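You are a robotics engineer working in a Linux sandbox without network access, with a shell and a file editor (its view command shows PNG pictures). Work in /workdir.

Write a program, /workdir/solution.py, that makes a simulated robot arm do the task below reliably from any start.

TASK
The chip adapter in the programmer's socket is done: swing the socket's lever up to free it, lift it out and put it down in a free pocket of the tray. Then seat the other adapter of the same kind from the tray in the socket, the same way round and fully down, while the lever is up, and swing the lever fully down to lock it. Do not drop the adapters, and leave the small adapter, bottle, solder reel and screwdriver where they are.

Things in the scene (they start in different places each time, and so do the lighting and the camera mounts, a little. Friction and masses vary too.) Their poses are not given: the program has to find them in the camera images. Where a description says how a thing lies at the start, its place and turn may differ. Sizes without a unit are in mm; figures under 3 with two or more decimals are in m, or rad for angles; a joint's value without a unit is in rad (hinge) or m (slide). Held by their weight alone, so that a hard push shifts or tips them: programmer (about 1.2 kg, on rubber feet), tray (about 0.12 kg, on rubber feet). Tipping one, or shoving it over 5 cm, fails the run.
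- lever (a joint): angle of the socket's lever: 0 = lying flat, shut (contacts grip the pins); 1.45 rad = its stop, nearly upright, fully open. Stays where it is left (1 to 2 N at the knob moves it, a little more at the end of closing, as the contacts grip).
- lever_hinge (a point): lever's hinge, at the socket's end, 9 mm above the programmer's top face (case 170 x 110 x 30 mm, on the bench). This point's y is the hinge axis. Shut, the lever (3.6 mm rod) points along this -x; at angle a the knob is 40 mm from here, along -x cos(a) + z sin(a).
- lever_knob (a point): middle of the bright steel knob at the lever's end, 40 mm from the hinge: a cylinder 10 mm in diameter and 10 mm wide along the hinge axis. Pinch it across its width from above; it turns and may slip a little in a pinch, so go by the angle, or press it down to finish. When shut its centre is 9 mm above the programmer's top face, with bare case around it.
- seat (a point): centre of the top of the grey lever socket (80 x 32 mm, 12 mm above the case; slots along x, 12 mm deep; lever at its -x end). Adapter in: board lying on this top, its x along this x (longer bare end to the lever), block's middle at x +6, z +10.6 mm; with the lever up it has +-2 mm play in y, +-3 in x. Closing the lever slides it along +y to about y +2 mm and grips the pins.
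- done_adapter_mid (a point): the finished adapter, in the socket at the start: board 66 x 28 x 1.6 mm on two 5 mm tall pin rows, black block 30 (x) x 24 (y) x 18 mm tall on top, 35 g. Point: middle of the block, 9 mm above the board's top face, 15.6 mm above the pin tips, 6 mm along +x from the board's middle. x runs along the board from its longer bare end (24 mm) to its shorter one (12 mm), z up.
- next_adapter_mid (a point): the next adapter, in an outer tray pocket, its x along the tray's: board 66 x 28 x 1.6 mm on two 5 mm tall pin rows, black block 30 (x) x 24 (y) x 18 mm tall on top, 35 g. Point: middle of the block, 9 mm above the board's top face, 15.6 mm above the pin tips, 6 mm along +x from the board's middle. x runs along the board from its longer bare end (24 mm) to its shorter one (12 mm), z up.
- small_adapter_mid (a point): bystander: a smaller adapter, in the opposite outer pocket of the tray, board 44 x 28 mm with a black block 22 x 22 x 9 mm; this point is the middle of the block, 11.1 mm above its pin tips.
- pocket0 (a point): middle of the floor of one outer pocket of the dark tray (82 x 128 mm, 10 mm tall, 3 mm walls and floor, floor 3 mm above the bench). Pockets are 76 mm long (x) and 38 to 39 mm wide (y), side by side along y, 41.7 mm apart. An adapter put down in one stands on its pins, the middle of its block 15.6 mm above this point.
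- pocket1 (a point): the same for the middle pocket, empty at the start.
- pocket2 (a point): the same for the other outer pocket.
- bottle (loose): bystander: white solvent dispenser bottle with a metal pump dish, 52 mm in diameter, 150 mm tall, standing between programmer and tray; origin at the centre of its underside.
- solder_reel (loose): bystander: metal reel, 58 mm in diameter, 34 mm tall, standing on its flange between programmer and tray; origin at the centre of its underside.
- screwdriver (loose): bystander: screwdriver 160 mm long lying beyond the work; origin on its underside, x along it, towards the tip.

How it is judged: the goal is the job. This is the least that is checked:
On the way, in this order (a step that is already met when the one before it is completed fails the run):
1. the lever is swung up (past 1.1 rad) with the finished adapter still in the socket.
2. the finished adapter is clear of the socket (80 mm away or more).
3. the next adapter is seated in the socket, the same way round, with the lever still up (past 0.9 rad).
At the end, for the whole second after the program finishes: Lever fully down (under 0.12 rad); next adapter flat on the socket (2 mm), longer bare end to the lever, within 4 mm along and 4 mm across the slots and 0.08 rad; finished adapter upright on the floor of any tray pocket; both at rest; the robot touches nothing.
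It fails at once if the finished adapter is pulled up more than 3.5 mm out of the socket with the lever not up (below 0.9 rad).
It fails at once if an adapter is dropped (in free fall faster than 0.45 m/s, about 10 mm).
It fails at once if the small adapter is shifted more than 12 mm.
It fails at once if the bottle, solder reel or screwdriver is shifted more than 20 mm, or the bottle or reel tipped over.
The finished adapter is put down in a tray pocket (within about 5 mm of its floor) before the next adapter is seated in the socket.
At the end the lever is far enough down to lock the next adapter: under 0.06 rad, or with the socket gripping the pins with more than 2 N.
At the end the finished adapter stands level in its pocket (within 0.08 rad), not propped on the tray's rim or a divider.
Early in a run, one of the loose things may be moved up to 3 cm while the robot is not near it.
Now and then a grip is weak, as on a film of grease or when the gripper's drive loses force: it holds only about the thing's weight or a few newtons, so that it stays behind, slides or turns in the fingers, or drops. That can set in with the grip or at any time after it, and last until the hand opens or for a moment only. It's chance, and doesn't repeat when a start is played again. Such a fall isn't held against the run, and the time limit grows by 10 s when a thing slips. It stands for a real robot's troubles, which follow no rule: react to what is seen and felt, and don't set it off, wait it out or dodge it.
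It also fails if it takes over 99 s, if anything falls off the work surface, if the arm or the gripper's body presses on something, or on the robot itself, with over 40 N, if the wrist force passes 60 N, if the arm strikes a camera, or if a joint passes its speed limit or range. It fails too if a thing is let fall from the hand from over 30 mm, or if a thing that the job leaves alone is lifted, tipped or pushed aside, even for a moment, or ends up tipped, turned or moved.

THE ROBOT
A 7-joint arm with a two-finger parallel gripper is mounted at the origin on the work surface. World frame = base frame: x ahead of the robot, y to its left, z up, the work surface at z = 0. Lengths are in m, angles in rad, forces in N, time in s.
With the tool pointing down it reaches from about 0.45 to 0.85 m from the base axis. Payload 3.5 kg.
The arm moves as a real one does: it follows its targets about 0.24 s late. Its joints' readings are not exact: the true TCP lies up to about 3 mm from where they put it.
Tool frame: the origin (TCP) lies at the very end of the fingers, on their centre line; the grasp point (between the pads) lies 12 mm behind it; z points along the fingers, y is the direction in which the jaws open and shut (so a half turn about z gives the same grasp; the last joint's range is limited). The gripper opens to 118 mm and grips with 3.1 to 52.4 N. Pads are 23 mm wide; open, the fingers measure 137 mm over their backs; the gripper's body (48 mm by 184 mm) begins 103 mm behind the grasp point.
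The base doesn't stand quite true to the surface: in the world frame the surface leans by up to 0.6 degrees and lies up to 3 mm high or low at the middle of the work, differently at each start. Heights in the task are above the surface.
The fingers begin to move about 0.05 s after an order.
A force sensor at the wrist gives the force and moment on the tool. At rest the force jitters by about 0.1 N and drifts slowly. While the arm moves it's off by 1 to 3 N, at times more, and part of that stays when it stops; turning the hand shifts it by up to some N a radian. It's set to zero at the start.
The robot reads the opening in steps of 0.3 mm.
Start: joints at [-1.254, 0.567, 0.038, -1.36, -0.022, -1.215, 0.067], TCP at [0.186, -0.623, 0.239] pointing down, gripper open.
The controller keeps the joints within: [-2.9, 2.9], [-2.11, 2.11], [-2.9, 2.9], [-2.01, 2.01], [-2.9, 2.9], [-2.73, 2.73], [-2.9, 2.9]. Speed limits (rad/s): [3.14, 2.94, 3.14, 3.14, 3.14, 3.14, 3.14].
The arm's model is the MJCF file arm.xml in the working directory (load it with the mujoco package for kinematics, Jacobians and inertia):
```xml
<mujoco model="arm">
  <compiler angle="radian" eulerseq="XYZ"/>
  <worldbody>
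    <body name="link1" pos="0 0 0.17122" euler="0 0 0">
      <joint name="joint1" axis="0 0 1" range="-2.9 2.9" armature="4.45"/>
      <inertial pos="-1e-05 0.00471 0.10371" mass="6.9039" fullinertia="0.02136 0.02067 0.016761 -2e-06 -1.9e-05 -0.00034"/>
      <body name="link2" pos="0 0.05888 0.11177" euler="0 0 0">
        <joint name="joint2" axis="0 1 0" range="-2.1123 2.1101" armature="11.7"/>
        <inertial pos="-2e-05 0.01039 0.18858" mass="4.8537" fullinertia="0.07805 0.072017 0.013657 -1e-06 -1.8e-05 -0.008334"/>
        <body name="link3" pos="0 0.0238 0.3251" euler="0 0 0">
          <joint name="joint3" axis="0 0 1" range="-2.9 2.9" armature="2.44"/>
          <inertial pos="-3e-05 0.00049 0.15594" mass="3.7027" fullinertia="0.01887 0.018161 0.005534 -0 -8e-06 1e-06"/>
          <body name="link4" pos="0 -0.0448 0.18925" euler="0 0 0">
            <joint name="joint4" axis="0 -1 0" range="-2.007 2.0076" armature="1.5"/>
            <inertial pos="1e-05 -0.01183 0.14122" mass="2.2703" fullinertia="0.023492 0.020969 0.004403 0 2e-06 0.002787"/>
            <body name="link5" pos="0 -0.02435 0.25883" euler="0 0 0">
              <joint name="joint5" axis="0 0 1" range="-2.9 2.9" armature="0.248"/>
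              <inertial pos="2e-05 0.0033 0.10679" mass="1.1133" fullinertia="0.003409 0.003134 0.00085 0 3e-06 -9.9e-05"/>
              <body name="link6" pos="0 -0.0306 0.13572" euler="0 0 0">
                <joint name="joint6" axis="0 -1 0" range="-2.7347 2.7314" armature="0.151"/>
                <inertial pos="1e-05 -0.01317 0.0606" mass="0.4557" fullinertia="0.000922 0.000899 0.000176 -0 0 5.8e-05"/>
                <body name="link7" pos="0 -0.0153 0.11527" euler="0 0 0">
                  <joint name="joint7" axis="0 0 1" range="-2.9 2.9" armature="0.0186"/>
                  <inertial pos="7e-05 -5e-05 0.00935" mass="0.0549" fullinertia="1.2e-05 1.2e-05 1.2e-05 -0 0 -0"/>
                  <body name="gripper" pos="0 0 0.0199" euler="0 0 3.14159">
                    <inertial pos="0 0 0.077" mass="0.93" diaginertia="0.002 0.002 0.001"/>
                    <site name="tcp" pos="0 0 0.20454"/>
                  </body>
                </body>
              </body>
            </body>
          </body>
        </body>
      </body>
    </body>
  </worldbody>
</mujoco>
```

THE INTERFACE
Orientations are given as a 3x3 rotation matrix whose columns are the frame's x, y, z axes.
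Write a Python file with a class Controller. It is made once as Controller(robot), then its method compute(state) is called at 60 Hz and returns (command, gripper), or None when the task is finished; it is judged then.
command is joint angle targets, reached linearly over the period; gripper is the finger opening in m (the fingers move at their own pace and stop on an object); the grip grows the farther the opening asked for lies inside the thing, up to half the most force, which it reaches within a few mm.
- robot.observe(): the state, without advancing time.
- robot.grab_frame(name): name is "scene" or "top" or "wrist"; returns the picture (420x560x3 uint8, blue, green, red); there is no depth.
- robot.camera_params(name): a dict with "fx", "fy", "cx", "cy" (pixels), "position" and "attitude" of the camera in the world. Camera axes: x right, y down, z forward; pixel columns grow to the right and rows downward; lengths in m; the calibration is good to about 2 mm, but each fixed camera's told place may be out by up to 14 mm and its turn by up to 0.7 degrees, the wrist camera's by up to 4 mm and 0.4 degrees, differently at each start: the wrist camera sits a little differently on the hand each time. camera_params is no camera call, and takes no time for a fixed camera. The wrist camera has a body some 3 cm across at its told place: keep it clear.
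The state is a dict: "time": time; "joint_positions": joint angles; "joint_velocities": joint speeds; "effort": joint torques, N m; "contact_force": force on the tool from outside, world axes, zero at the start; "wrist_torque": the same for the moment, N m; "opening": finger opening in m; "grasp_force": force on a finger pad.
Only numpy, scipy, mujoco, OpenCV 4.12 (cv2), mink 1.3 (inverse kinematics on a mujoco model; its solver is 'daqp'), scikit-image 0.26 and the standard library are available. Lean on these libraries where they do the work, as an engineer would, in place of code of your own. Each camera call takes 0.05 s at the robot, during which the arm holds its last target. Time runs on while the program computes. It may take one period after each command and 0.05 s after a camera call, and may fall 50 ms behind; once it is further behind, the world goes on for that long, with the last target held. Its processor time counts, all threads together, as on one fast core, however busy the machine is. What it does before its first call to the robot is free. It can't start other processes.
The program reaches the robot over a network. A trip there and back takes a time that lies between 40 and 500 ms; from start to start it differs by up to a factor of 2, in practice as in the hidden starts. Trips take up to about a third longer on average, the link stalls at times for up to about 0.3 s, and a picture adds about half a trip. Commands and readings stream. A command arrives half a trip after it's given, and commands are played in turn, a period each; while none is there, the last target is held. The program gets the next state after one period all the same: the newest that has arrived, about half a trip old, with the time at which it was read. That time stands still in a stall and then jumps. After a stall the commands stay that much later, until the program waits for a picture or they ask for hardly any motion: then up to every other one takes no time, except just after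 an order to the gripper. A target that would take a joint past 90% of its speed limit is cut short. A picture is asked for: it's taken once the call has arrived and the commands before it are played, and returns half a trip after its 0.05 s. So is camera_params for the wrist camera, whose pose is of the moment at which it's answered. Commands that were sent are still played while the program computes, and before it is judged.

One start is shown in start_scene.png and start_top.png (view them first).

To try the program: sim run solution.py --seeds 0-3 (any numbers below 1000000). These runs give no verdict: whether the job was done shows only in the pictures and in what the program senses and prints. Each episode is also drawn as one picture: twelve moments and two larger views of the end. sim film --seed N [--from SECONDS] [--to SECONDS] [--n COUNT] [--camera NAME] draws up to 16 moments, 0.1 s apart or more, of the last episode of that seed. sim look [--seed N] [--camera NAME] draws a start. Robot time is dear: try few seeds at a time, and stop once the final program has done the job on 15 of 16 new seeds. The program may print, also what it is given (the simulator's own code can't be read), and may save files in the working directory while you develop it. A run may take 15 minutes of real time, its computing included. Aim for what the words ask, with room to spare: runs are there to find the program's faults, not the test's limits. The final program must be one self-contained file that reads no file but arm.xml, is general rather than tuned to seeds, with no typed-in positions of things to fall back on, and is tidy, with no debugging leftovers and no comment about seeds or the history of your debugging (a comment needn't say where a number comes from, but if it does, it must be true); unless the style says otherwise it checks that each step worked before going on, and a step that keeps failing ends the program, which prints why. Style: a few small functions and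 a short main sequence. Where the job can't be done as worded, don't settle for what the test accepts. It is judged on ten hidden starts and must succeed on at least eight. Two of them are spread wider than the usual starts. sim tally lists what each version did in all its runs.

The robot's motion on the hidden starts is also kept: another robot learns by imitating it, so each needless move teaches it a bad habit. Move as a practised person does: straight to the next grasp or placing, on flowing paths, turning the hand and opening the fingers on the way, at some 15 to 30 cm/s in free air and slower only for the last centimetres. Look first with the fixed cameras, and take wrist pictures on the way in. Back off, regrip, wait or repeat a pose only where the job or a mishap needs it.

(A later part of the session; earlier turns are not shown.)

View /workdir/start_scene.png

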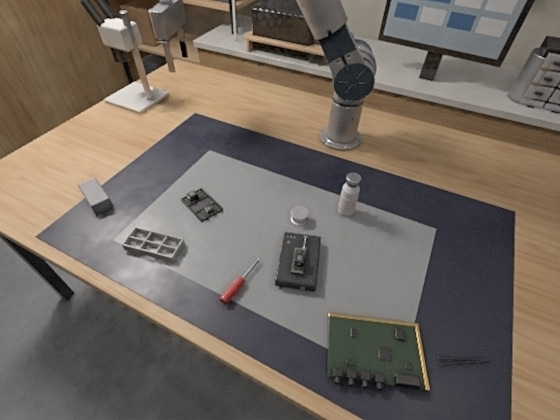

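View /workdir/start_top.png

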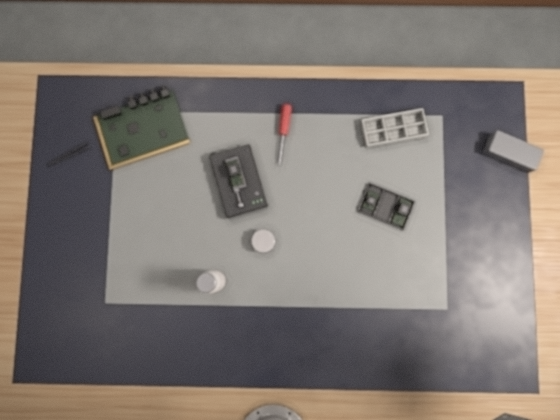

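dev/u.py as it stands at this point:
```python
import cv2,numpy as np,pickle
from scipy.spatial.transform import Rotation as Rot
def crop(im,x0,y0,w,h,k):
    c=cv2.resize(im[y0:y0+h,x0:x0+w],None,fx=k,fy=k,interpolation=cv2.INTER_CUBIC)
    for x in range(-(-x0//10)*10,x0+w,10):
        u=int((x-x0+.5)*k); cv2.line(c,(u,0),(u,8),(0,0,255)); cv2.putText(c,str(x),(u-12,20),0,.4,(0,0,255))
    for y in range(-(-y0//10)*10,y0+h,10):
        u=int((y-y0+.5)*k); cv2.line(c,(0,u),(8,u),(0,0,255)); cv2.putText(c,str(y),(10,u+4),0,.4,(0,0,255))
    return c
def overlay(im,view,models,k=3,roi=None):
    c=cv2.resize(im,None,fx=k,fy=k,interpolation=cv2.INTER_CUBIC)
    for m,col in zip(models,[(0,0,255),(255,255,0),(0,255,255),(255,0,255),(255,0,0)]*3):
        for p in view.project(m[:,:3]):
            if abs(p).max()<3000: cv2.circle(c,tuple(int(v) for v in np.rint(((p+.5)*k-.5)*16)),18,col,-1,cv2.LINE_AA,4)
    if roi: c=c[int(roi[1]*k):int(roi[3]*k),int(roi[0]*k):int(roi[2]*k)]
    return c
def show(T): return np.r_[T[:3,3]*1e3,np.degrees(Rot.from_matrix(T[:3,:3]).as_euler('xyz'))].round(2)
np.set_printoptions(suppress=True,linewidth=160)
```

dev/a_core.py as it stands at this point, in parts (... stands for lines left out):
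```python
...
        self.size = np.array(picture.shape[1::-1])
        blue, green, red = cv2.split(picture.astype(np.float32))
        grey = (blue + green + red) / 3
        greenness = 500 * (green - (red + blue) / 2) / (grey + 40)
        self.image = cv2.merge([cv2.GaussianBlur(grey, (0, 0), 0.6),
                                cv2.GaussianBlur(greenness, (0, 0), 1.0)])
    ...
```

```bash
cd /workdir/dev; sed -i 's|greenness = 500 \* (green - (red + blue) / 2) / (grey + 40)|greenness = 4 * (green - (red + blue) / 2)|' a_core.py
cat > c_rest.py <<'E'

def case_model(step):
    """The programmer's case and socket, in the frame of the seat."""
    return np.vstack([rectangle(-40, 40, -16.1, 16.1, 0, 1, step=step),
                      edge((-97, 54.8, -17), (61, 54.8, -17), Y, step=step),
                      edge((-97, -54.8, -17), (61, -54.8, -17), -Y, step=step),
                      edge((-102.2, -50, -14.5), (-102.2, 50, -14.5), -X, step=step),
                      edge((66.5, -50, -17), (66.5, 50, -17), X, step=max(step, 10))])


def tray_model(step):
    """The tray's rim and dividers, in the frame of the middle pocket's floor."""
    dividers = [edge((-36, y + 1.5 * side, 7), (36, y + 1.5 * side, 7), -side * Y, step=step)
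                for y, side in product((-20.8, 20.8), (-1, 1))]
    return np.vstack([rectangle(-41, 41, -64, 64, 7, -1, step=step),
                      rectangle(-38, 38, -61, 61, 7, -1, step=step), *dividers])


def lever_model(angle, eye):
    """The outline of rod and knob as seen from the eye, in the frame of the seat."""
    hinge, knob = HINGE / MM, knob_at(angle) / MM
    across = np.cross(Y, eye / MM - knob)
    across /= norm(across)
    foot, neck = hinge + 0.15 * (knob - hinge), hinge + 0.8 * (knob - hinge)
    rows = []
    for side in (-1, 1):
        end, flank = knob + 5 * side * Y, knob + 4.8 * side * across
        rows += [edge(foot + 1.8 * side * Y, neck + 1.8 * side * Y, -side * Y, reverse=0.7, step=4),
                 edge(end - 4 * across, end + 4 * across, -side * Y, reverse=0.7, step=1),
                 edge(flank - 4.5 * Y, flank + 4.5 * Y, -side * across, reverse=0.7, step=1)]
    return np.vstack(rows)


def bottle_model(towards):
    """The bottle's outline as seen from a level direction."""
    side = np.cross(Z, towards)

    def near_arc(height, radius):
        ring = disc(height * Z, radius, 16, reverse=1)
        return ring[ring[:, :3] @ towards > 0]

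    flanks = [edge(26 * s * side + 5 * Z, 26 * s * side + 105 * Z, side, reverse=1, step=9) for s in (-1, 1)]
    return np.vstack([*flanks, near_arc(2, 25), near_arc(128, 16), disc(150 * Z, 21, 16, reverse=1)])


def knob_at(angle):
    """The knob's middle in the frame of the seat."""
    return HINGE + 40 * MM * (Z * np.sin(angle) - X * np.cos(angle))


HINGE = np.array([-43.7, 10, -3]) * MM
SEAT_HEIGHT, CASE_HEIGHT, FLOOR_HEIGHT, PIN_LENGTH = 42 * MM, 30 * MM, 3 * MM, 5 * MM
POCKET_PITCH = 41.7 * MM

ROUGH_PROGRAMMER = case_model(10)
PROGRAMMER = np.vstack([case_model(4), disc(np.array([-63.4, -36.1, -11.5]), 5.1, 12),
                        *(rectangle(-85.6, -80.5, y - 1.65, y + 1.65, -11.5, 1, step=2) for y in (-22, -32, -42))])
ROUGH_TRAY = rectangle(-41, 41, -64, 64, 5, -1, reverse=0, step=8)
TRAY = tray_model(5)

# An adapter's frame lies in the middle of its board's underside.
CHIP = rectangle(-1.55, 13.55, -6.05, 6.05, 19.9, 1, step=1.5)
ADAPTER = np.vstack([CHIP, rectangle(-33, 33, -14.2, 14.2, 1.6, 1, channel=GREEN, reverse=0)])
FINE_ADAPTER = np.vstack([CHIP, *(disc(np.array([2.54 * (pad - 11.5), y, 1.9]), 0.8, 4, reverse=0)
                                  for pad, y in product(np.r_[0:8, 21:24], (-12.6, 12.6)))])
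BLOCK = (-9, -12, 2.5), (21, 12, 19.5)
BOARD = (-35, -16, -1), (35, 16, 1)

GRIPPER_BODY = (-24, -92, -205), (24, 92, -115)
WRIST_CAMERA = (24, -18, -205), (102, 22, -165)


# ---------------------------------------------------------------- perception

def turns_within(limit, step):
    return step * np.arange(-round(limit / step), round(limit / step) + 1)


def finger_boxes(tool, opening):
    half = opening / MM / 2
    return [box(tool, (-12, side * (half - 0.5), 1), (12, side * (half + 12), -115)) for side in (-1, 1)]


def adapter_boxes(T):
    return [box(T, *BLOCK), box(T, *BOARD)]


def level(T, height):
    return pose((*T[:2, 3], height), yaw_of(T) * Z)


def true_mount(told, params, shots):
    """The wrist camera's pose on the hand, from (picture, opening) shots of the fingers."""
    sights = [(View(picture, params, told), finger_model(opening)) for picture, opening in shots]
    hand, _ = search(*sights[0], pose(), 7 * MM, 0.7 * MM)
    hand, agreement = refine(sights, hand, pose(), [3 * MM] * 3 + [0.002] * 3)
    if agreement < 0.4:
        raise Failure("the wrist camera does not show the fingers where they should be")
    return inv(hand) @ told


def find_roughly(view, model, height, turn_limit):
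    """Search the whole of the arm's reach in the picture from above."""
    T, _ = search(view, model, pose((0.6, 0, height)), (0.26, 0.5), 5 * MM, turns_within(turn_limit, 0.1))
    return search(view, model, T, 10 * MM, 2 * MM, turns_within(0.09, 0.03))


def fit_station(view, model, guess, reach):
    """The pose of the programmer or tray in a wrist picture, or None."""
    T, _ = search(view, model, guess, reach, 1.5 * MM, turns_within(3 * reach, 0.03))
    T, agreement = refine([(view, model)], T, level(T, guess[2, 3]), [0.01, 0.01, 0.003, 0.004, 0.004, 0.1])
    return T if agreement > 0.45 else None


def fit_adapter(view, T, spread):
    """Fit an adapter by its board, then by its solder pads; return pose and agreement."""
    rough, outline = refine([(view, ADAPTER)], T, T, spread, [BLOCK])
    fine, pads = refine([(view, FINE_ADAPTER)], rough, T, spread, [BLOCK], (2, 2, 1.5))
    return fine, (outline + pads) / 2


def find_adapter(view, guesses, reach=9 * MM, turn_limit=0.15):
    """The pose of an adapter that stands near one of the guesses, or None."""
    T, _ = max((search(view, ADAPTER, guess, reach, MM, turns_within(turn_limit, 0.05)) for guess in guesses),
               key=lambda found: found[1])
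    free, agreement = fit_adapter(view, T, [0.01, 0.01, 0.004, 0.1, 0.1, 0.2])
    if agreement < 0.55:
        return None
    if abs(free[2, 3] - T[2, 3]) < 2.5 * MM and tilt_of(free) < 0.06:
        return fit_adapter(view, T, [0.01, 0.01, 0.0001, 0.002, 0.002, 0.2])[0]
    return free


def find_held_adapter(view, tool, expected):
    """The pose of the adapter in the fingers, where it may have slid or turned, or None."""
    jaw = expected[:3, :3].T @ tool[:3, 1]
    spread = np.r_[(4 - 3 * abs(jaw)) * MM, 0.01 + 0.1 * abs(jaw)]
    pivot = pose((6 * MM, 0, 12 * MM))
    best, best_agreement = None, 0.5
    for turn in sorted(turns_within(0.6, 0.12), key=abs):
        T, _ = search(view, ADAPTER, expected @ pivot @ pose(rotvec=turn * jaw) @ inv(pivot), 10 * MM, MM)
        T, agreement = fit_adapter(view, T, spread)
        if agreement > best_agreement:
            best, best_agreement = T, agreement
        if agreement > 0.8:
            break
    return best


def edge_support(view, field, model, shifts=np.zeros((1, 3))):
    """How well the picture's edges bear out a model, for each shift of it."""
    _, normal = flatten(view.project, model)
    pixels = view.project(model[:, :3] + shifts[:, None])
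    along = (sample(field, pixels) * normal).sum(2) * view.frames(pixels)
    return np.maximum(along, -model[:, 10] * along).mean(1)


def lever_angle(view, seat, low, high):
    """The lever's angle between two bounds."""
    field = np.dstack(edge_field(view.image[..., GREY], soft=8))
    eye = apply(inv(seat), view.eye)

    def support(angle):
        return edge_support(view, field, placed(seat, lever_model(angle, eye)))[0]

    rough = max(np.arange(low, high + 0.01, 0.04), key=support)
    return np.clip(max(rough + turns_within(0.03, 0.01), key=support), 0, 1.45)


class Scene:
    """What is known of the things on the bench."""

    def __init__(self, top, side):
        self.seat, seat_score = find_roughly(top, ROUGH_PROGRAMMER, SEAT_HEIGHT, np.pi)
        self.tray, tray_score = find_roughly(top, ROUGH_TRAY, FLOOR_HEIGHT, np.pi / 2)
        if min(seat_score, tray_score) < 0.25:
            raise Failure("programmer and tray are not both in the picture from above")
        self.landmarks = {"top": (self.seat, self.tray),
                          "scene": (search(side, ROUGH_PROGRAMMER, self.seat, 0.06, 2.5 * MM)[0],
                                    search(side, ROUGH_TRAY, self.tray, 0.06, 2.5 * MM)[0])}
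        self.seat_doubt = self.tray_doubt = 45 * MM
        self.lever, self.lever_bounds = 0.0, None
        self.adapters = {"finished": self.seat, "next": None}
        self.bottle = (self.seat[:3, 3] + self.tray[:3, 3]) / 2 * (1, 1, 0)
        if not self.find_bottle({"top": top, "scene": side}, 0.25):
            raise Failure("the bottle is not to be seen")

    def as_seen_by(self, camera, points):
        """Where a fixed camera puts points of the bench, going by where it put programmer and tray."""
        a, b, seen_a, seen_b = (complex(*T[:2, 3]) for T in (self.seat, self.tray, *self.landmarks[camera]))
        seen = seen_a + (points[:, 0] + 1j * points[:, 1] - a) * (seen_b - seen_a) / (b - a)
        return np.c_[seen.real, seen.imag, points[:, 2]]

    def find_bottle(self, views, reach):
        """Look for the bottle around its last place; return whether it was found."""
        u, v = np.meshgrid(*[turns_within(reach, 3.5 * MM)] * 2)
        places = self.bottle + np.c_[u.ravel(), v.ravel(), np.zeros(u.size)]
        total = 0
        for camera, view in views.items():
            towards = (view.eye - self.bottle) * (1, 1, 0)
            model = placed(pose(self.bottle), bottle_model(towards / norm(towards)))
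            field = np.dstack(edge_field(view.image[..., GREY]))
            support = edge_support(view, field, model, self.as_seen_by(camera, places) - self.bottle)
            if camera == "top" and len(views) > 1:
                support = cv2.dilate(support.reshape(u.shape), np.ones((7, 7), np.uint8)).ravel()
            total += support / len(views)
        if total.max() > 0.3:
            self.bottle = places[total.argmax()]
        return total.max() > 0.3

    def update_programmer(self, view):
        seat = fit_station(view, PROGRAMMER, self.seat, self.seat_doubt)
        if seat is None:
            raise Failure("the programmer is not in the wrist picture")
        if self.seat_doubt > 10 * MM:
            self.tray = pose(seat[:3, 3] - self.seat[:3, 3]) @ self.tray
            self.adapters["finished"] = seat @ pose(2 * MM * Y)
        self.seat, self.seat_doubt = seat, 10 * MM
        if self.lever_bounds:
            self.lever, self.lever_bounds = lever_angle(view, seat, *self.lever_bounds), None

    def update_tray(self, view):
        tray = fit_station(view, TRAY, self.tray, self.tray_doubt)
        if tray is None:
            raise Failure("the tray is not in the wrist picture")
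        self.tray, self.tray_doubt = tray, 10 * MM
        if self.adapters["next"] is None:
            guesses = [self.pocket(side) @ pose(rotvec=turn * Z) for side, turn in product((-1, 1), (0, np.pi))]
            self.adapters["next"] = find_adapter(view, guesses)
            if self.adapters["next"] is None:
                raise Failure("the next adapter is in neither of the tray's outer pockets")

    def pocket(self, index):
        """The pose of an adapter that stands in a pocket; the middle pocket is 0."""
        return self.tray @ pose((0, index * POCKET_PITCH, PIN_LENGTH))

    def free_pocket(self):
        """The middle pocket, a little away from the next adapter to leave room for a finger."""
        side = np.sign((inv(self.tray) @ self.adapters["next"])[1, 3]) if self.adapters["next"] is not None else 0
        return self.pocket(0) @ pose(-side * MM * Y)

    def socket(self):
        return self.seat

    def rests_at(self, name, place, along, across, turn):
        offset = inv(place) @ self.adapters[name]
        return (all(abs(offset[:3, 3]) < (along, across, 1.5 * MM))
                and tilt_of(offset) < 0.05 and abs(yaw_of(offset)) < turn)

    def obstacles(self, margin):
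        """Balls (x, y, z, radius) that cover the bottle, with a margin, and the lever's knob."""
        rings = [disc(height * Z, radius, 10)[:, :3] for height, radius in ((30, 26), (65, 26), (100, 26), (138, 22))]
        bottle = np.vstack(rings) + self.bottle + (self.seat[2, 3] - SEAT_HEIGHT) * Z
        knob = apply(self.seat, knob_at(self.lever))
        return np.c_[bottle, np.full(len(bottle), margin)], np.array([[*knob, 12 * MM]])


# ---------------------------------------------------------------- planning

DOWN = np.diag([1.0, -1, -1, 1])
SHOULDER = np.array([0, 0, 0.283])
HAND_LENGTH = 0.34
WRIST_REACH = 0.512, 0.89
SPEED, ACCELERATION = 0.28, 0.7
TURN_RADIUS = 0.2  # a turn of the hand is timed like the arc it sweeps at this radius


def hand_angles(T):
    """Yaw, pitch and roll from pointing down, with the yaw taken around the arm's heading."""
    angles = Rotation.from_matrix((T @ DOWN)[:3, :3]).as_euler("ZYX")
    heading = np.arctan2(T[1, 3], T[0, 3])
    angles[0] = heading + (angles[0] - heading + np.pi) % (2 * np.pi) - np.pi
    return angles


def trespass(tools, boxes, balls):
    """How far the worst of the tool poses leaves the arm's reach or puts a box into a ball."""
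    tools = np.asarray(tools)
    wrist = tools[:, :3, 3] - HAND_LENGTH * tools[:, :3, 2] - SHOULDER
    distance = norm(wrist, axis=1)
    twist = np.angle((tools[:, 0, 0] + 1j * tools[:, 1, 0]) / (wrist[:, 0] + 1j * wrist[:, 1]))
    depth = 0
    for T, low, high in boxes:
        frames = tools @ T
        local = (balls[:, :3] - frames[:, None, :3, 3]) @ frames[:, :3, :3]
        outside = np.maximum(low - local, local - high)
        gap = norm(np.maximum(outside, 0), axis=2) + np.minimum(outside.max(2), 0)
        depth = max(depth, (balls[:, 3] - gap).max())
    return depth + max(0, WRIST_REACH[0] - distance.min(), distance.max() - WRIST_REACH[1], abs(twist).max() - 2.75)


def curve(start, end, via, count=120):
    """Tool poses along a smooth curve drawn by the via points; the hand turns as it travels."""
    points = np.array([start[:3, 3], *via, end[:3, 3]])
    degree = min(2, len(points) - 1)
    knots = np.r_[[0] * degree, np.linspace(0, 1, len(points) - degree + 1), [1] * degree]
    u = np.linspace(0, 1, count)
    progress = np.clip((u - 0.2) / 0.7 if len(via) > 2 else u / 0.7, 0, 1)
    first, last = hand_angles(start), hand_angles(end)
    tools = np.tile(np.eye(4), (count, 1, 1))
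    angles = first + np.outer(progress ** 2 * (3 - 2 * progress), last - first)
    tools[:, :3, :3] = Rotation.from_euler("ZYX", angles).as_matrix() @ DOWN[:3, :3]
    tools[:, :3, 3] = BSpline(knots, points, degree)(u)
    return tools


def route(start, end, lift, boxes, balls):
    """The shortest clear curve that first rises straight up by `lift`."""
    a, b = start[:3, 3] + lift * Z, end[:3, 3]
    distance = norm((b - a)[:2])
    if distance < 0.12:
        return curve(start, end, [a - 0.3 * lift * Z, (*a[:2], max(a[2], b[2])), (*(a + b)[:2] / 2, max(a[2], b[2]))])
    aside = np.cross(Z, b - a) / distance

    def via(bow, height):
        middle = [a + share * (b - a) + bow * aside for share in (0.3, 0.8)]
        corner = [a - 0.3 * lift * Z, a + 0.6 * lift * Z] if lift else [(a + middle[0]) / 2]
        return corner + [(*point[:2], max(point[2], height)) for point in middle]

    def cost(choice):
        tools = curve(start, end, via(*choice), 40)
        return norm(np.diff(tools[:, :3, 3], axis=0), axis=1).sum(), 30 * trespass(tools, boxes, balls)

    best, best_cost = None, np.inf
    choices = product(turns_within(0.24, 0.03), (0.09, 0.12, 0.16, 0.22))
    for choice in sorted(choices, key=lambda c: np.hypot(c[0], c[1] - 0.07)):
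        length, penalty = cost(choice)
        if length + penalty < best_cost:
            best, best_cost = choice, length + penalty
        if penalty == 0:
            break
    return curve(start, end, via(*best))


def timed(tools, speed=SPEED, first=SPEED, last=SPEED):
    """Resample a curve at the control rate; `first` and `last` limit the speed near its ends."""
    points, rotations = tools[:, :3, 3], Rotation.from_matrix(tools[:, :3, :3])
    chords = np.diff(points, axis=0)
    steps = np.maximum(norm(chords, axis=1), TURN_RADIUS * (rotations[:-1].inv() * rotations[1:]).magnitude()) + 1e-9
    s = np.r_[0, np.cumsum(steps)]
    bend = norm(np.diff(chords / steps[:, None], axis=0), axis=1) / steps[1:]
    limit = np.minimum(speed, np.r_[0, np.sqrt(ACCELERATION / (bend + 1e-6)) + 0.01, 0])
    limit = np.minimum(limit, np.where(s < 8 * MM, first, np.inf))
    limit = np.minimum(limit, np.where(s > s[-1] - 7 * MM, last, np.inf))
    v = np.sqrt((limit ** 2 + 2 * ACCELERATION * abs(s[:, None] - s)).min(1))
    t = np.r_[0, np.cumsum(2 * steps / (v[1:] + v[:-1]))]
    ticks = np.linspace(0, t[-1], int(t[-1] / DT) + 2)[1:]
    result = np.tile(np.eye(4), (len(ticks), 1, 1))
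    result[:, :3, :3] = Slerp(t, rotations)(ticks).as_matrix()
    result[:, :3, 3] = np.transpose([np.interp(ticks, t, axis) for axis in points.T])
    return result


def choose_grasp(options, places, bottle):
    """Of (effort, tool pose on the thing) options, the easiest that is clear at all its places."""
    boxes = [box(pose(), *GRIPPER_BODY), box(pose(), *WRIST_CAMERA), *finger_boxes(pose(), 40 * MM)]
    return min(options, key=lambda o: o[0] + 300 * trespass([place @ o[1] for place in places], boxes, bottle))[1]


def block_grasp(turn, lean):
    tip = (6 * MM, 0, (5.3 + 11.5 * abs(np.sin(lean))) * MM)
    return pose(tip, turn * Z) @ pose(-5 * MM * np.tan(lean) * X, lean * Y) @ DOWN


def knob_grasp(lean, roll):
    depth = (5 - 9 * abs(np.sin(lean)) - 12 * abs(roll)) * MM
    return pose(rotvec=roll * X) @ pose(rotvec=lean * Y) @ pose(-depth * Z) @ DOWN


BLOCK_GRASPS = [(0.3 * abs(turn) + abs(lean), block_grasp(turn, lean))
                for turn, lean in product(np.pi / 2 * np.arange(-1, 3), turns_within(0.4, 0.08))]
KNOB_GRASPS = [(abs(lean) + 2.5 * abs(roll), knob_grasp(lean, roll))
               for lean, roll in product(turns_within(0.42, 0.06), turns_within(0.12, 0.04))]


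# ---------------------------------------------------------------- the arm

class Arm:
    """Motion and gripping. The moves are generators that yield one command per period."""

    def __init__(self, robot):
        model = mujoco.MjModel.from_xml_path("arm.xml")
        self.ordered, self.measured = mink.Configuration(model), mink.Configuration(model)
        self.tool_task = mink.FrameTask("tcp", "site", position_cost=1.0, orientation_cost=0.3)
        self.elbow_task = mink.PostureTask(model, cost=0.05 * np.eye(7)[2])
        self.elbow_task.set_target(np.zeros(7))
        speeds = {model.joint(i).name: 2.2 for i in range(7)}
        self.limits = [mink.ConfigurationLimit(model, min_distance_from_limits=0.01), mink.VelocityLimit(model, speeds)]
        self.elbow_task.gain = 0.05
        self.state = robot.observe()
        self.ordered.update(self.state["joint_positions"])
        self.target = self.tool()
        self.opening = self.state["opening"]

    def tool(self, joints=None):
        self.measured.update(self.state["joint_positions"] if joints is None else joints)
        return self.measured.get_transform_frame_to_world("tcp", "site").as_matrix()

    def command(self, target):
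        self.target = target
        self.tool_task.set_target(mink.SE3.from_matrix(target))
        velocity = mink.solve_ik(self.ordered, [self.tool_task, self.elbow_task], DT, "daqp", 1e-6, limits=self.limits)
        self.ordered.integrate_inplace(velocity, DT)
        return self.ordered.q.copy(), self.opening

    def follow(self, tools, stop=lambda: False):
        """Send the poses in turn; return whether `stop` cut that short."""
        for tool in tools:
            if stop():
                return True
            yield self.command(tool)
        return False

    def wait(self, until, seconds):
        return (yield from self.follow([self.target] * round(seconds / DT), until))

    def arrived(self, tolerance):
        miss = inv(self.target) @ self.tool()
        return norm(miss[:3, 3]) < tolerance and Rotation.from_matrix(miss[:3, :3]).magnitude() < 0.01

    def settle(self, tolerance=1.5 * MM):
        yield from self.wait(lambda: self.arrived(tolerance), 1.5)

    def pushed_up(self, force):
        """A test of whether the upward force on the tool has grown by this much from now."""
        rest = self.state["contact_force"][2]
        return lambda: self.state["contact_force"][2] - rest > force

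    def grip(self, width, squeeze):
        """Close on a thing; return whether something of its width is in the fingers."""
        self.opening = width - squeeze
        yield from self.wait(lambda: self.state["opening"] < width + MM and self.state["grasp_force"] > 2, 1.2)
        yield from self.wait(lambda: False, 0.1)
        return -0.6 * squeeze < self.state["opening"] - width < 3 * MM

    def empty(self):
        return self.state["opening"] < self.opening + 0.8 * MM

    def release(self, opening):
        self.opening = opening
        yield from self.wait(lambda: self.state["opening"] > opening - 3 * MM, 1.2)


# ---------------------------------------------------------------- the job

LEVER_OPEN, LEVER_SHUT = 1.38, -0.04
KNOB_WIDTH, KNOB_OPENING = 10 * MM, 26 * MM
FINGER_ROOM = 7.5 * MM
ATTEMPTS = 4


def block_width(grasp):
    return abs(grasp[:2, 1]) @ (30 * MM, 24 * MM)


class Controller:
    def __init__(self, robot):
        self.robot = robot
        self.arm = Arm(robot)
        self.scene = Scene(self.fixed_view("top"), self.fixed_view("scene"))
        self.wrist = robot.camera_params("wrist")
        self.mount = inv(self.arm.tool()) @ camera_pose(self.wrist)
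        self.first_shot = robot.grab_frame("wrist"), self.arm.state["opening"]
        self.held = None  # pose of the adapter in the hand, in the tool frame
        self.above = None  # the thing that the hand is poised over and has just looked at
        self.grasp = None  # the tool pose chosen on that thing
        self.commands = self.main()

    def compute(self, state):
        self.arm.state = state
        try:
            return next(self.commands, None)
        except Failure as reason:
            print(f"Stopped: {reason}.")
            return None

    def main(self):
        for step in (self.open_lever, self.put_finished_adapter_away, self.seat_next_adapter, self.shut_lever):
            name = step.__name__.replace("_", " ")
            for _ in range(ATTEMPTS):
                if (yield from step()):
                    break
                print(f"The step '{name}' did not work.")
            else:
                raise Failure(f"'{name}' failed {ATTEMPTS} times")
        print("The adapters are swapped and the lever is locked.")

    # Each step is checked in the picture taken on the way into the next one.

    def open_lever(self):
        yield from self.swing_lever(LEVER_OPEN)
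        yield from self.go_above_adapter("finished", self.scene.free_pocket)
        return self.scene.lever > 1.2

    def put_finished_adapter_away(self):
        if not (yield from self.transfer("finished", self.scene.free_pocket)):
            return False
        yield from self.go_above_adapter("next", self.scene.socket)
        return self.scene.rests_at("finished", self.scene.pocket(0), 6 * MM, 6 * MM, np.pi)

    def seat_next_adapter(self):
        if not (yield from self.transfer("next", self.scene.socket)):
            return False
        yield from self.go_above_knob()
        return self.scene.rests_at("next", self.scene.seat, 3.5 * MM, 3 * MM, 0.07)

    def shut_lever(self):
        yield from self.swing_lever(LEVER_SHUT)
        yield from self.go_above_knob()
        return self.scene.lever < 0.05

    # Looking

    def fixed_view(self, camera):
        return View(self.robot.grab_frame(camera), self.robot.camera_params(camera))

    def check_bottle(self):
        for camera in ("scene", "top"):
            if self.scene.find_bottle({camera: self.fixed_view(camera)}, 40 * MM):
                return

    def wrist_view(self):
        """A wrist picture and the tool's pose at that moment."""
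        before = self.robot.observe()
        picture = self.robot.grab_frame("wrist")
        after = self.arm.state = self.robot.observe()
        tool = self.arm.tool(0.4 * before["joint_positions"] + 0.6 * after["joint_positions"])
        if self.first_shot:
            self.mount = true_mount(self.mount, self.wrist, [self.first_shot, (picture, after["opening"])])
            self.first_shot = None
        return View(picture, self.wrist, tool @ self.mount, finger_boxes(tool, after["opening"])), tool

    def look(self):
        """Bring up to date what is in the hand and what lies under it."""
        scene = self.scene
        view, tool = self.wrist_view()
        if self.held is not None:
            seen = find_held_adapter(view, tool, tool @ self.held)
            if seen is not None:
                self.held = inv(tool) @ seen
            view.blockers += adapter_boxes(tool @ self.held)
        if norm((tool - scene.seat)[:2, 3]) < norm((tool - scene.tray)[:2, 3]):
            scene.update_programmer(view)
        else:
            scene.update_tray(view)
        for name, T in scene.adapters.items():
            if self.held is None and T is not None and norm((tool - T)[:2, 3]) < 0.1:
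                seen = find_adapter(view, [T])
                if seen is not None:
                    scene.adapters[name] = seen

    # Moving

    def travel(self, goal, lift, stop=lambda: False):
        """Go clear of the obstacles to a pose; return whether `stop` cut that short."""
        arm = self.arm
        boxes = [box(pose(), *GRIPPER_BODY), box(pose(), *WRIST_CAMERA), *finger_boxes(pose(), arm.opening)]
        if self.held is not None:
            boxes += adapter_boxes(self.held)
        tools = route(arm.target, goal, lift, boxes, np.vstack(self.scene.obstacles(35 * MM)))
        if not (yield from arm.follow(timed(tools, first=0.06), stop)):
            yield from arm.settle()
        return stop()

    def descent(self, goal, last):
        """Timed poses that line up over the goal and come straight down on it."""
        start = self.arm.target
        drop = start[2, 3] - goal[2, 3]
        return timed(curve(start, goal, [goal[:3, 3] + share * drop * Z for share in (0.85, 0.5)]), 0.15, last=last)

    def go_above_knob(self):
        if self.above == "knob":
            return
        scene = self.scene
        knob = self.plan_knob_grasp()
        self.arm.opening = max(KNOB_OPENING, self.arm.opening if not self.first_shot else 0)
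        hover = scene.seat @ pose((max(knob_at(scene.lever)[0], -0.068), HINGE[1], 0.058)) @ self.grasp
        yield from self.travel(hover, 0 if self.first_shot else 20 * MM)
        self.look()
        self.above = "knob"

    def plan_knob_grasp(self):
        scene = self.scene
        places = [scene.seat @ pose(knob_at(angle)) for angle in (0, 0.3, LEVER_OPEN)]
        self.grasp = choose_grasp(KNOB_GRASPS, places, scene.obstacles(15 * MM)[0])

    def swing_lever(self, angle):
        arm, scene = self.arm, self.scene
        yield from self.go_above_knob()
        self.plan_knob_grasp()
        self.above = None
        arc = np.array([scene.seat @ pose(knob_at(a)) @ self.grasp for a in np.linspace(scene.lever, angle, 60)])
        arm.opening = KNOB_OPENING
        scene.lever_bounds = -0.08, 1.48
        if not (yield from arm.follow(self.descent(arc[0], 0.05), arm.pushed_up(8))):
            yield from arm.settle(3 * MM)
            if (yield from arm.grip(KNOB_WIDTH, 2 * MM)):
                blocked = arm.pushed_up(8)
                if not (yield from arm.follow(timed(arc, 0.07, last=0.025), lambda: arm.empty() or blocked())):
                    yield from arm.wait(lambda: arm.arrived(MM) or blocked(), 0.7)
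                if not arm.empty():
                    scene.lever_bounds = (0.84, 1.48) if angle > 0.7 else (-0.08, 0.9)
        arm.target = arm.tool()
        yield from arm.release(KNOB_OPENING)

    def go_above_adapter(self, name, destination):
        if self.above == name:
            return
        scene = self.scene
        self.check_bottle()
        self.grasp = choose_grasp(BLOCK_GRASPS, [scene.adapters[name], destination()], scene.obstacles(15 * MM)[0])
        self.arm.opening = block_width(self.grasp) + FINGER_ROOM
        yield from self.travel(raised(scene.adapters[name] @ self.grasp, 35 * MM), 12 * MM)
        self.look()
        self.above = name

    def transfer(self, name, destination):
        """Pick an adapter up and put it down; return whether it stayed in the hand until then."""
        arm, scene = self.arm, self.scene
        yield from self.go_above_adapter(name, destination)
        self.above = None
        width = block_width(self.grasp)
        yield from arm.follow(self.descent(scene.adapters[name] @ self.grasp, 0.06), arm.pushed_up(8))
        yield from arm.settle(2.5 * MM)
        if not (yield from arm.grip(width, 4 * MM)):
            raise Failure("no grip")
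        self.held = inv(arm.tool()) @ scene.adapters[name]
        if (yield from self.travel(raised(destination() @ inv(self.held), 35 * MM), 35 * MM, arm.empty)):
            yield from arm.settle()
            self.wrist_view(); self.fixed_view("top")
            raise Failure("lost")
        self.look()
        goal = destination() @ inv(self.held)
        touched = arm.pushed_up(3)
        creep = [raised(goal, -depth) for depth in np.arange(-MM, 4 * MM, 5 * MM * DT)]
        yield from arm.follow([*self.descent(raised(goal, MM), 0.02), *creep], touched)
        arm.target = arm.tool()
        scene.adapters[name], self.held = destination(), None
        yield from arm.release(width + FINGER_ROOM)
        return True
E
cat a_core.py b_models.py c_rest.py > ../solution.py
cat > t2.py <<'E'
from u import *
import sys,time; sys.path.insert(0,'..'); from solution import *
import solution as S
D,L=pickle.load(open('p1_s1.pkl','rb'))
out=[];out2=[]
sift=cv2.SIFT_create(contrastThreshold=.02)
def cam(im,ref,c):
    k1,d1=sift.detectAndCompute(ref,None);k2,d2=sift.detectAndCompute(im,None)
    m=[a for a,b in cv2.BFMatcher().knnMatch(d1,d2,k=2) if a.distance<.85*b.distance and norm(np.subtract(k1[a.queryIdx].pt,k2[a.trainIdx].pt))<40]
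    H,_=cv2.findHomography(np.float32([k2[a.trainIdx].pt for a in m]),np.float32([k1[a.queryIdx].pt for a in m]),cv2.RANSAC,2)
    return cv2.warpPerspective(im,H,(560,420),flags=2,borderMode=1)
es=S.edge_support
def es2(*a): r=es(*a); print(round(r.max(),2),end=' '); return r
S.edge_support=es2
fr=S.find_roughly
def fr2(*a): r=fr(*a); print('r',round(r[1],2),end=' '); return r
S.find_roughly=fr2
for i in range(10,40):
    a=cam(cv2.imread(f'looks/top_{i}.png'),D[0]['im'],0);b=cam(cv2.imread(f'looks/scene_{i}.png'),D[1]['im'],0)
    t=time.process_time();top,side=View(a,D[0]['c']),View(b,D[1]['c'])
    try: s=Scene(top,side)
    except Failure as e: print(i,e); out.append(a[90:330,90:460]);out2.append(b[120:330,110:480]);continue
    t=time.process_time()-t
    B=s.obstacles(.015)[0]
    g=[np.degrees(hand_angles(choose_grasp(BLOCK_GRASPS,[s.seat,s.pocket(k)],B))).round()[:2] for k in(-1,0,1)]
    print(i,round(t,2),show(s.seat)[[0,1,5]].round(),show(s.tray)[[0,1,5]].round(),(s.bottle[:2]*1e3).round(),*g,np.degrees(hand_angles(choose_grasp(KNOB_GRASPS,[s.seat@pose(knob_at(0))],B))).round()[1:])
    f=lambda c,v:[placed(s.landmarks[c][0],ROUGH_PROGRAMMER),placed(s.landmarks[c][1],ROUGH_TRAY),placed(pose(s.as_seen_by(c,s.bottle[None])[0]),bottle_model((v.eye-s.bottle)*(1,1,0)/norm((v.eye-s.bottle)[:2])))]
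    out.append(cv2.resize(overlay(a,top,f('top',top),2,(90,90,460,330)),None,fx=.5,fy=.5,interpolation=3));out2.append(cv2.resize(overlay(b,side,f('scene',side),2,(110,120,480,330)),None,fx=.5,fy=.5,interpolation=3))
for n,a in(('m',out),('m2',out2)): cv2.imwrite(n+'.png',np.vstack([np.hstack(a[i:i+5]) for i in range(0,30,5)]))
E
OMP_NUM_THREADS=1 python t2.py
```

View /workdir/dev/m.png

View /workdir/dev/m2.png

```text
r 0.57 r 0.78 0.51 0.5 10 0.42 [ 595. -130.  155.] [492. 131.  23.] [446.  22.] [-90. -14.] [-90.   0.] [-90.   0.] [-24.   8.]
r 0.38 r 0.8 0.43 0.61 11 0.38 [ 379. -252.  147.] [489. 358. -25.] [476. -31.] [-180.    9.] [-180.    9.] [-180.    9.] [-24.  -8.]
r 0.48 r 0.69 0.54 0.53 12 0.35 [435. 239. -21.] [ 453. -259.  -26.] [469.   7.] [0. 5.] [0. 5.] [0. 5.] [17.  0.]
r 0.43 r 0.79 0.58 0.54 13 0.39 [459. 154. -17.] [ 599. -192.  -34.] [491. -16.] [0. 5.] [0. 5.] [0. 5.] [21.  0.]
r 0.47 r 0.77 0.49 0.33 14 0.33 [ 778. -288.  -78.] [ 491. -281.   14.] [ 757. -281.] [ 0. -9.] [ 0. -9.] [0. 9.] [0. 0.]
r 0.51 r 0.74 0.53 0.56 15 0.36 [ 449. -271.  149.] [530. 195. -10.] [479.  56.] [-90.   0.] [-90.   0.] [-90.   0.] [-24.  -8.]
r 0.5 r 0.78 0.56 0.54 16 0.39 [485. 102. 170.] [ 559. -173.   25.] [487. -18.] [-90.   9.] [-90.   9.] [-90.   9.] [10.  7.]
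r 0.62 r 0.77 0.53 0.62 17 0.34 [ 530. -192.   -9.] [538. 238.   7.] [426.  -2.] [0. 0.] [0. 0.] [0. 0.] [7. 0.]
r 0.57 r 0.77 0.53 0.54 18 0.37 [486. 300. 152.] [ 412. -256.    4.] [463.  -6.] [0. 0.] [0. 5.] [0. 9.] [0. 0.]
r 0.56 r 0.78 0.52 0.58 19 0.42 [612. 224. -30.] [ 608. -166.    3.] [491.  26.] [0. 0.] [0. 0.] [0. 0.] [0. 0.]
r 0.65 r 0.75 0.46 0.69 20 0.36 [460. 267.   2.] [ 514. -268.   33.] [469. -53.] [0. 0.] [0. 0.] [0. 0.] [10.  0.]
r 0.54 r 0.7 0.47 0.55 21 0.34 [ 601. -258.  -27.] [469. 353. -29.] [517.  -8.] [0. 0.] [0. 0.] [0. 0.] [0. 0.]
r 0.45 r 0.72 0.49 0.52 22 0.41 [ 495.  295. -168.] [ 619. -168.   25.] [469.  60.] [-90.   0.] [-90.   0.] [-90.   0.] [24.  8.]
r 0.68 r 0.75 0.52 0.55 23 0.38 [477. -91. -27.] [517. 162. -19.] [490.  28.] [-90.  -9.] [0. 5.] [0. 5.] [20.  7.]
r 0.5 r 0.77 0.57 0.56 24 0.37 [472. 320.   0.] [ 459. -282.  -29.] [483. -33.] [0. 0.] [0. 0.] [0. 0.] [0. 0.]
r 0.46 r 0.68 0.45 0.56 25 0.42 [ 490. -305.  166.] [353. 267.  19.] [407. -16.] [ 0. 14.] [-90. -23.] [-90. -18.] [24. -8.]
r 0.49 r 0.77 0.48 0.65 26 0.35 [ 460. -200.   15.] [504. 138. -23.] [384.  15.] [0. 5.] [0. 0.] [0. 0.] [17.  0.]
r 0.65 r 0.75 0.5 0.51 27 0.36 [543. 252. -11.] [ 504. -148.  -21.] [527.  28.] [0. 0.] [0. 0.] [0. 0.] [0. 0.]
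r 0.44 r 0.47 0.56 0.39 28 0.41 [ 721. -396.   97.] [517.  42.  31.] [444.   8.] [0. 0.] [0. 0.] [0. 0.] [0. 0.]
r 0.53 r 0.75 0.5 0.64 29 0.38 [ 532. -266.  -17.] [582. 232.  -7.] [396. 109.] [0. 0.] [0. 0.] [0. 0.] [0. 0.]
r 0.49 r 0.57 0.56 0.61 30 0.34 [ 538. -130. -168.] [586. 202. -27.] [443.  39.] [0. 0.] [0. 0.] [0. 0.] [0. 0.]
r 0.67 r 0.73 0.45 0.66 31 0.42 [593. 145.  -2.] [ 553. -329.  -21.] [405.  44.] [0. 0.] [0. 0.] [0. 0.] [0. 0.]
r 0.55 r 0.79 0.54 0.63 32 0.36 [550. 213. -11.] [ 568. -145.   11.] [398.  27.] [0. 0.] [0. 0.] [0. 0.] [0. 0.]
r 0.62 r 0.78 0.55 0.45 33 0.36 [601. 284. -15.] [ 638. -188.    2.] [487.  23.] [0. 0.] [0. 0.] [0. 0.] [0. 0.]
r 0.56 r 0.74 0.54 0.55 34 0.42 [493. -72.  11.] [551. 358.  27.] [449.  59.] [0. 0.] [0. 0.] [0. 0.] [17.  0.]
r 0.59 r 0.77 0.52 0.55 35 0.36 [ 559.  127. -149.] [ 528. -291.   29.] [459.  -5.] [-90.   0.] [-90.   0.] [-90.   0.] [24. -8.]
r 0.65 r 0.67 0.5 0.55 36 0.34 [ 468. -237.   -6.] [459. 162.  27.] [474.  36.] [0. 9.] [0. 5.] [0. 5.] [14.  0.]
r 0.55 r 0.79 0.55 0.6 37 0.4 [592. 249.  14.] [ 632. -211.  -30.] [409. -34.] [0. 0.] [0. 0.] [0. 0.] [0. 0.]
r 0.45 r 0.61 0.54 0.63 38 0.35 [ 471. -152. -160.] [533. 188.   0.] [400.  11.] [ 0. -5.] [ 0. -5.] [ 0. -5.] [0. 0.]
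r 0.62 r 0.48 0.42 0.42 39 0.34 [549. 324. -15.] [529. 354.  74.] [490. 336.] [ 0. 14.] [0. 9.] [ 0. 14.] [-10.   7.]
```

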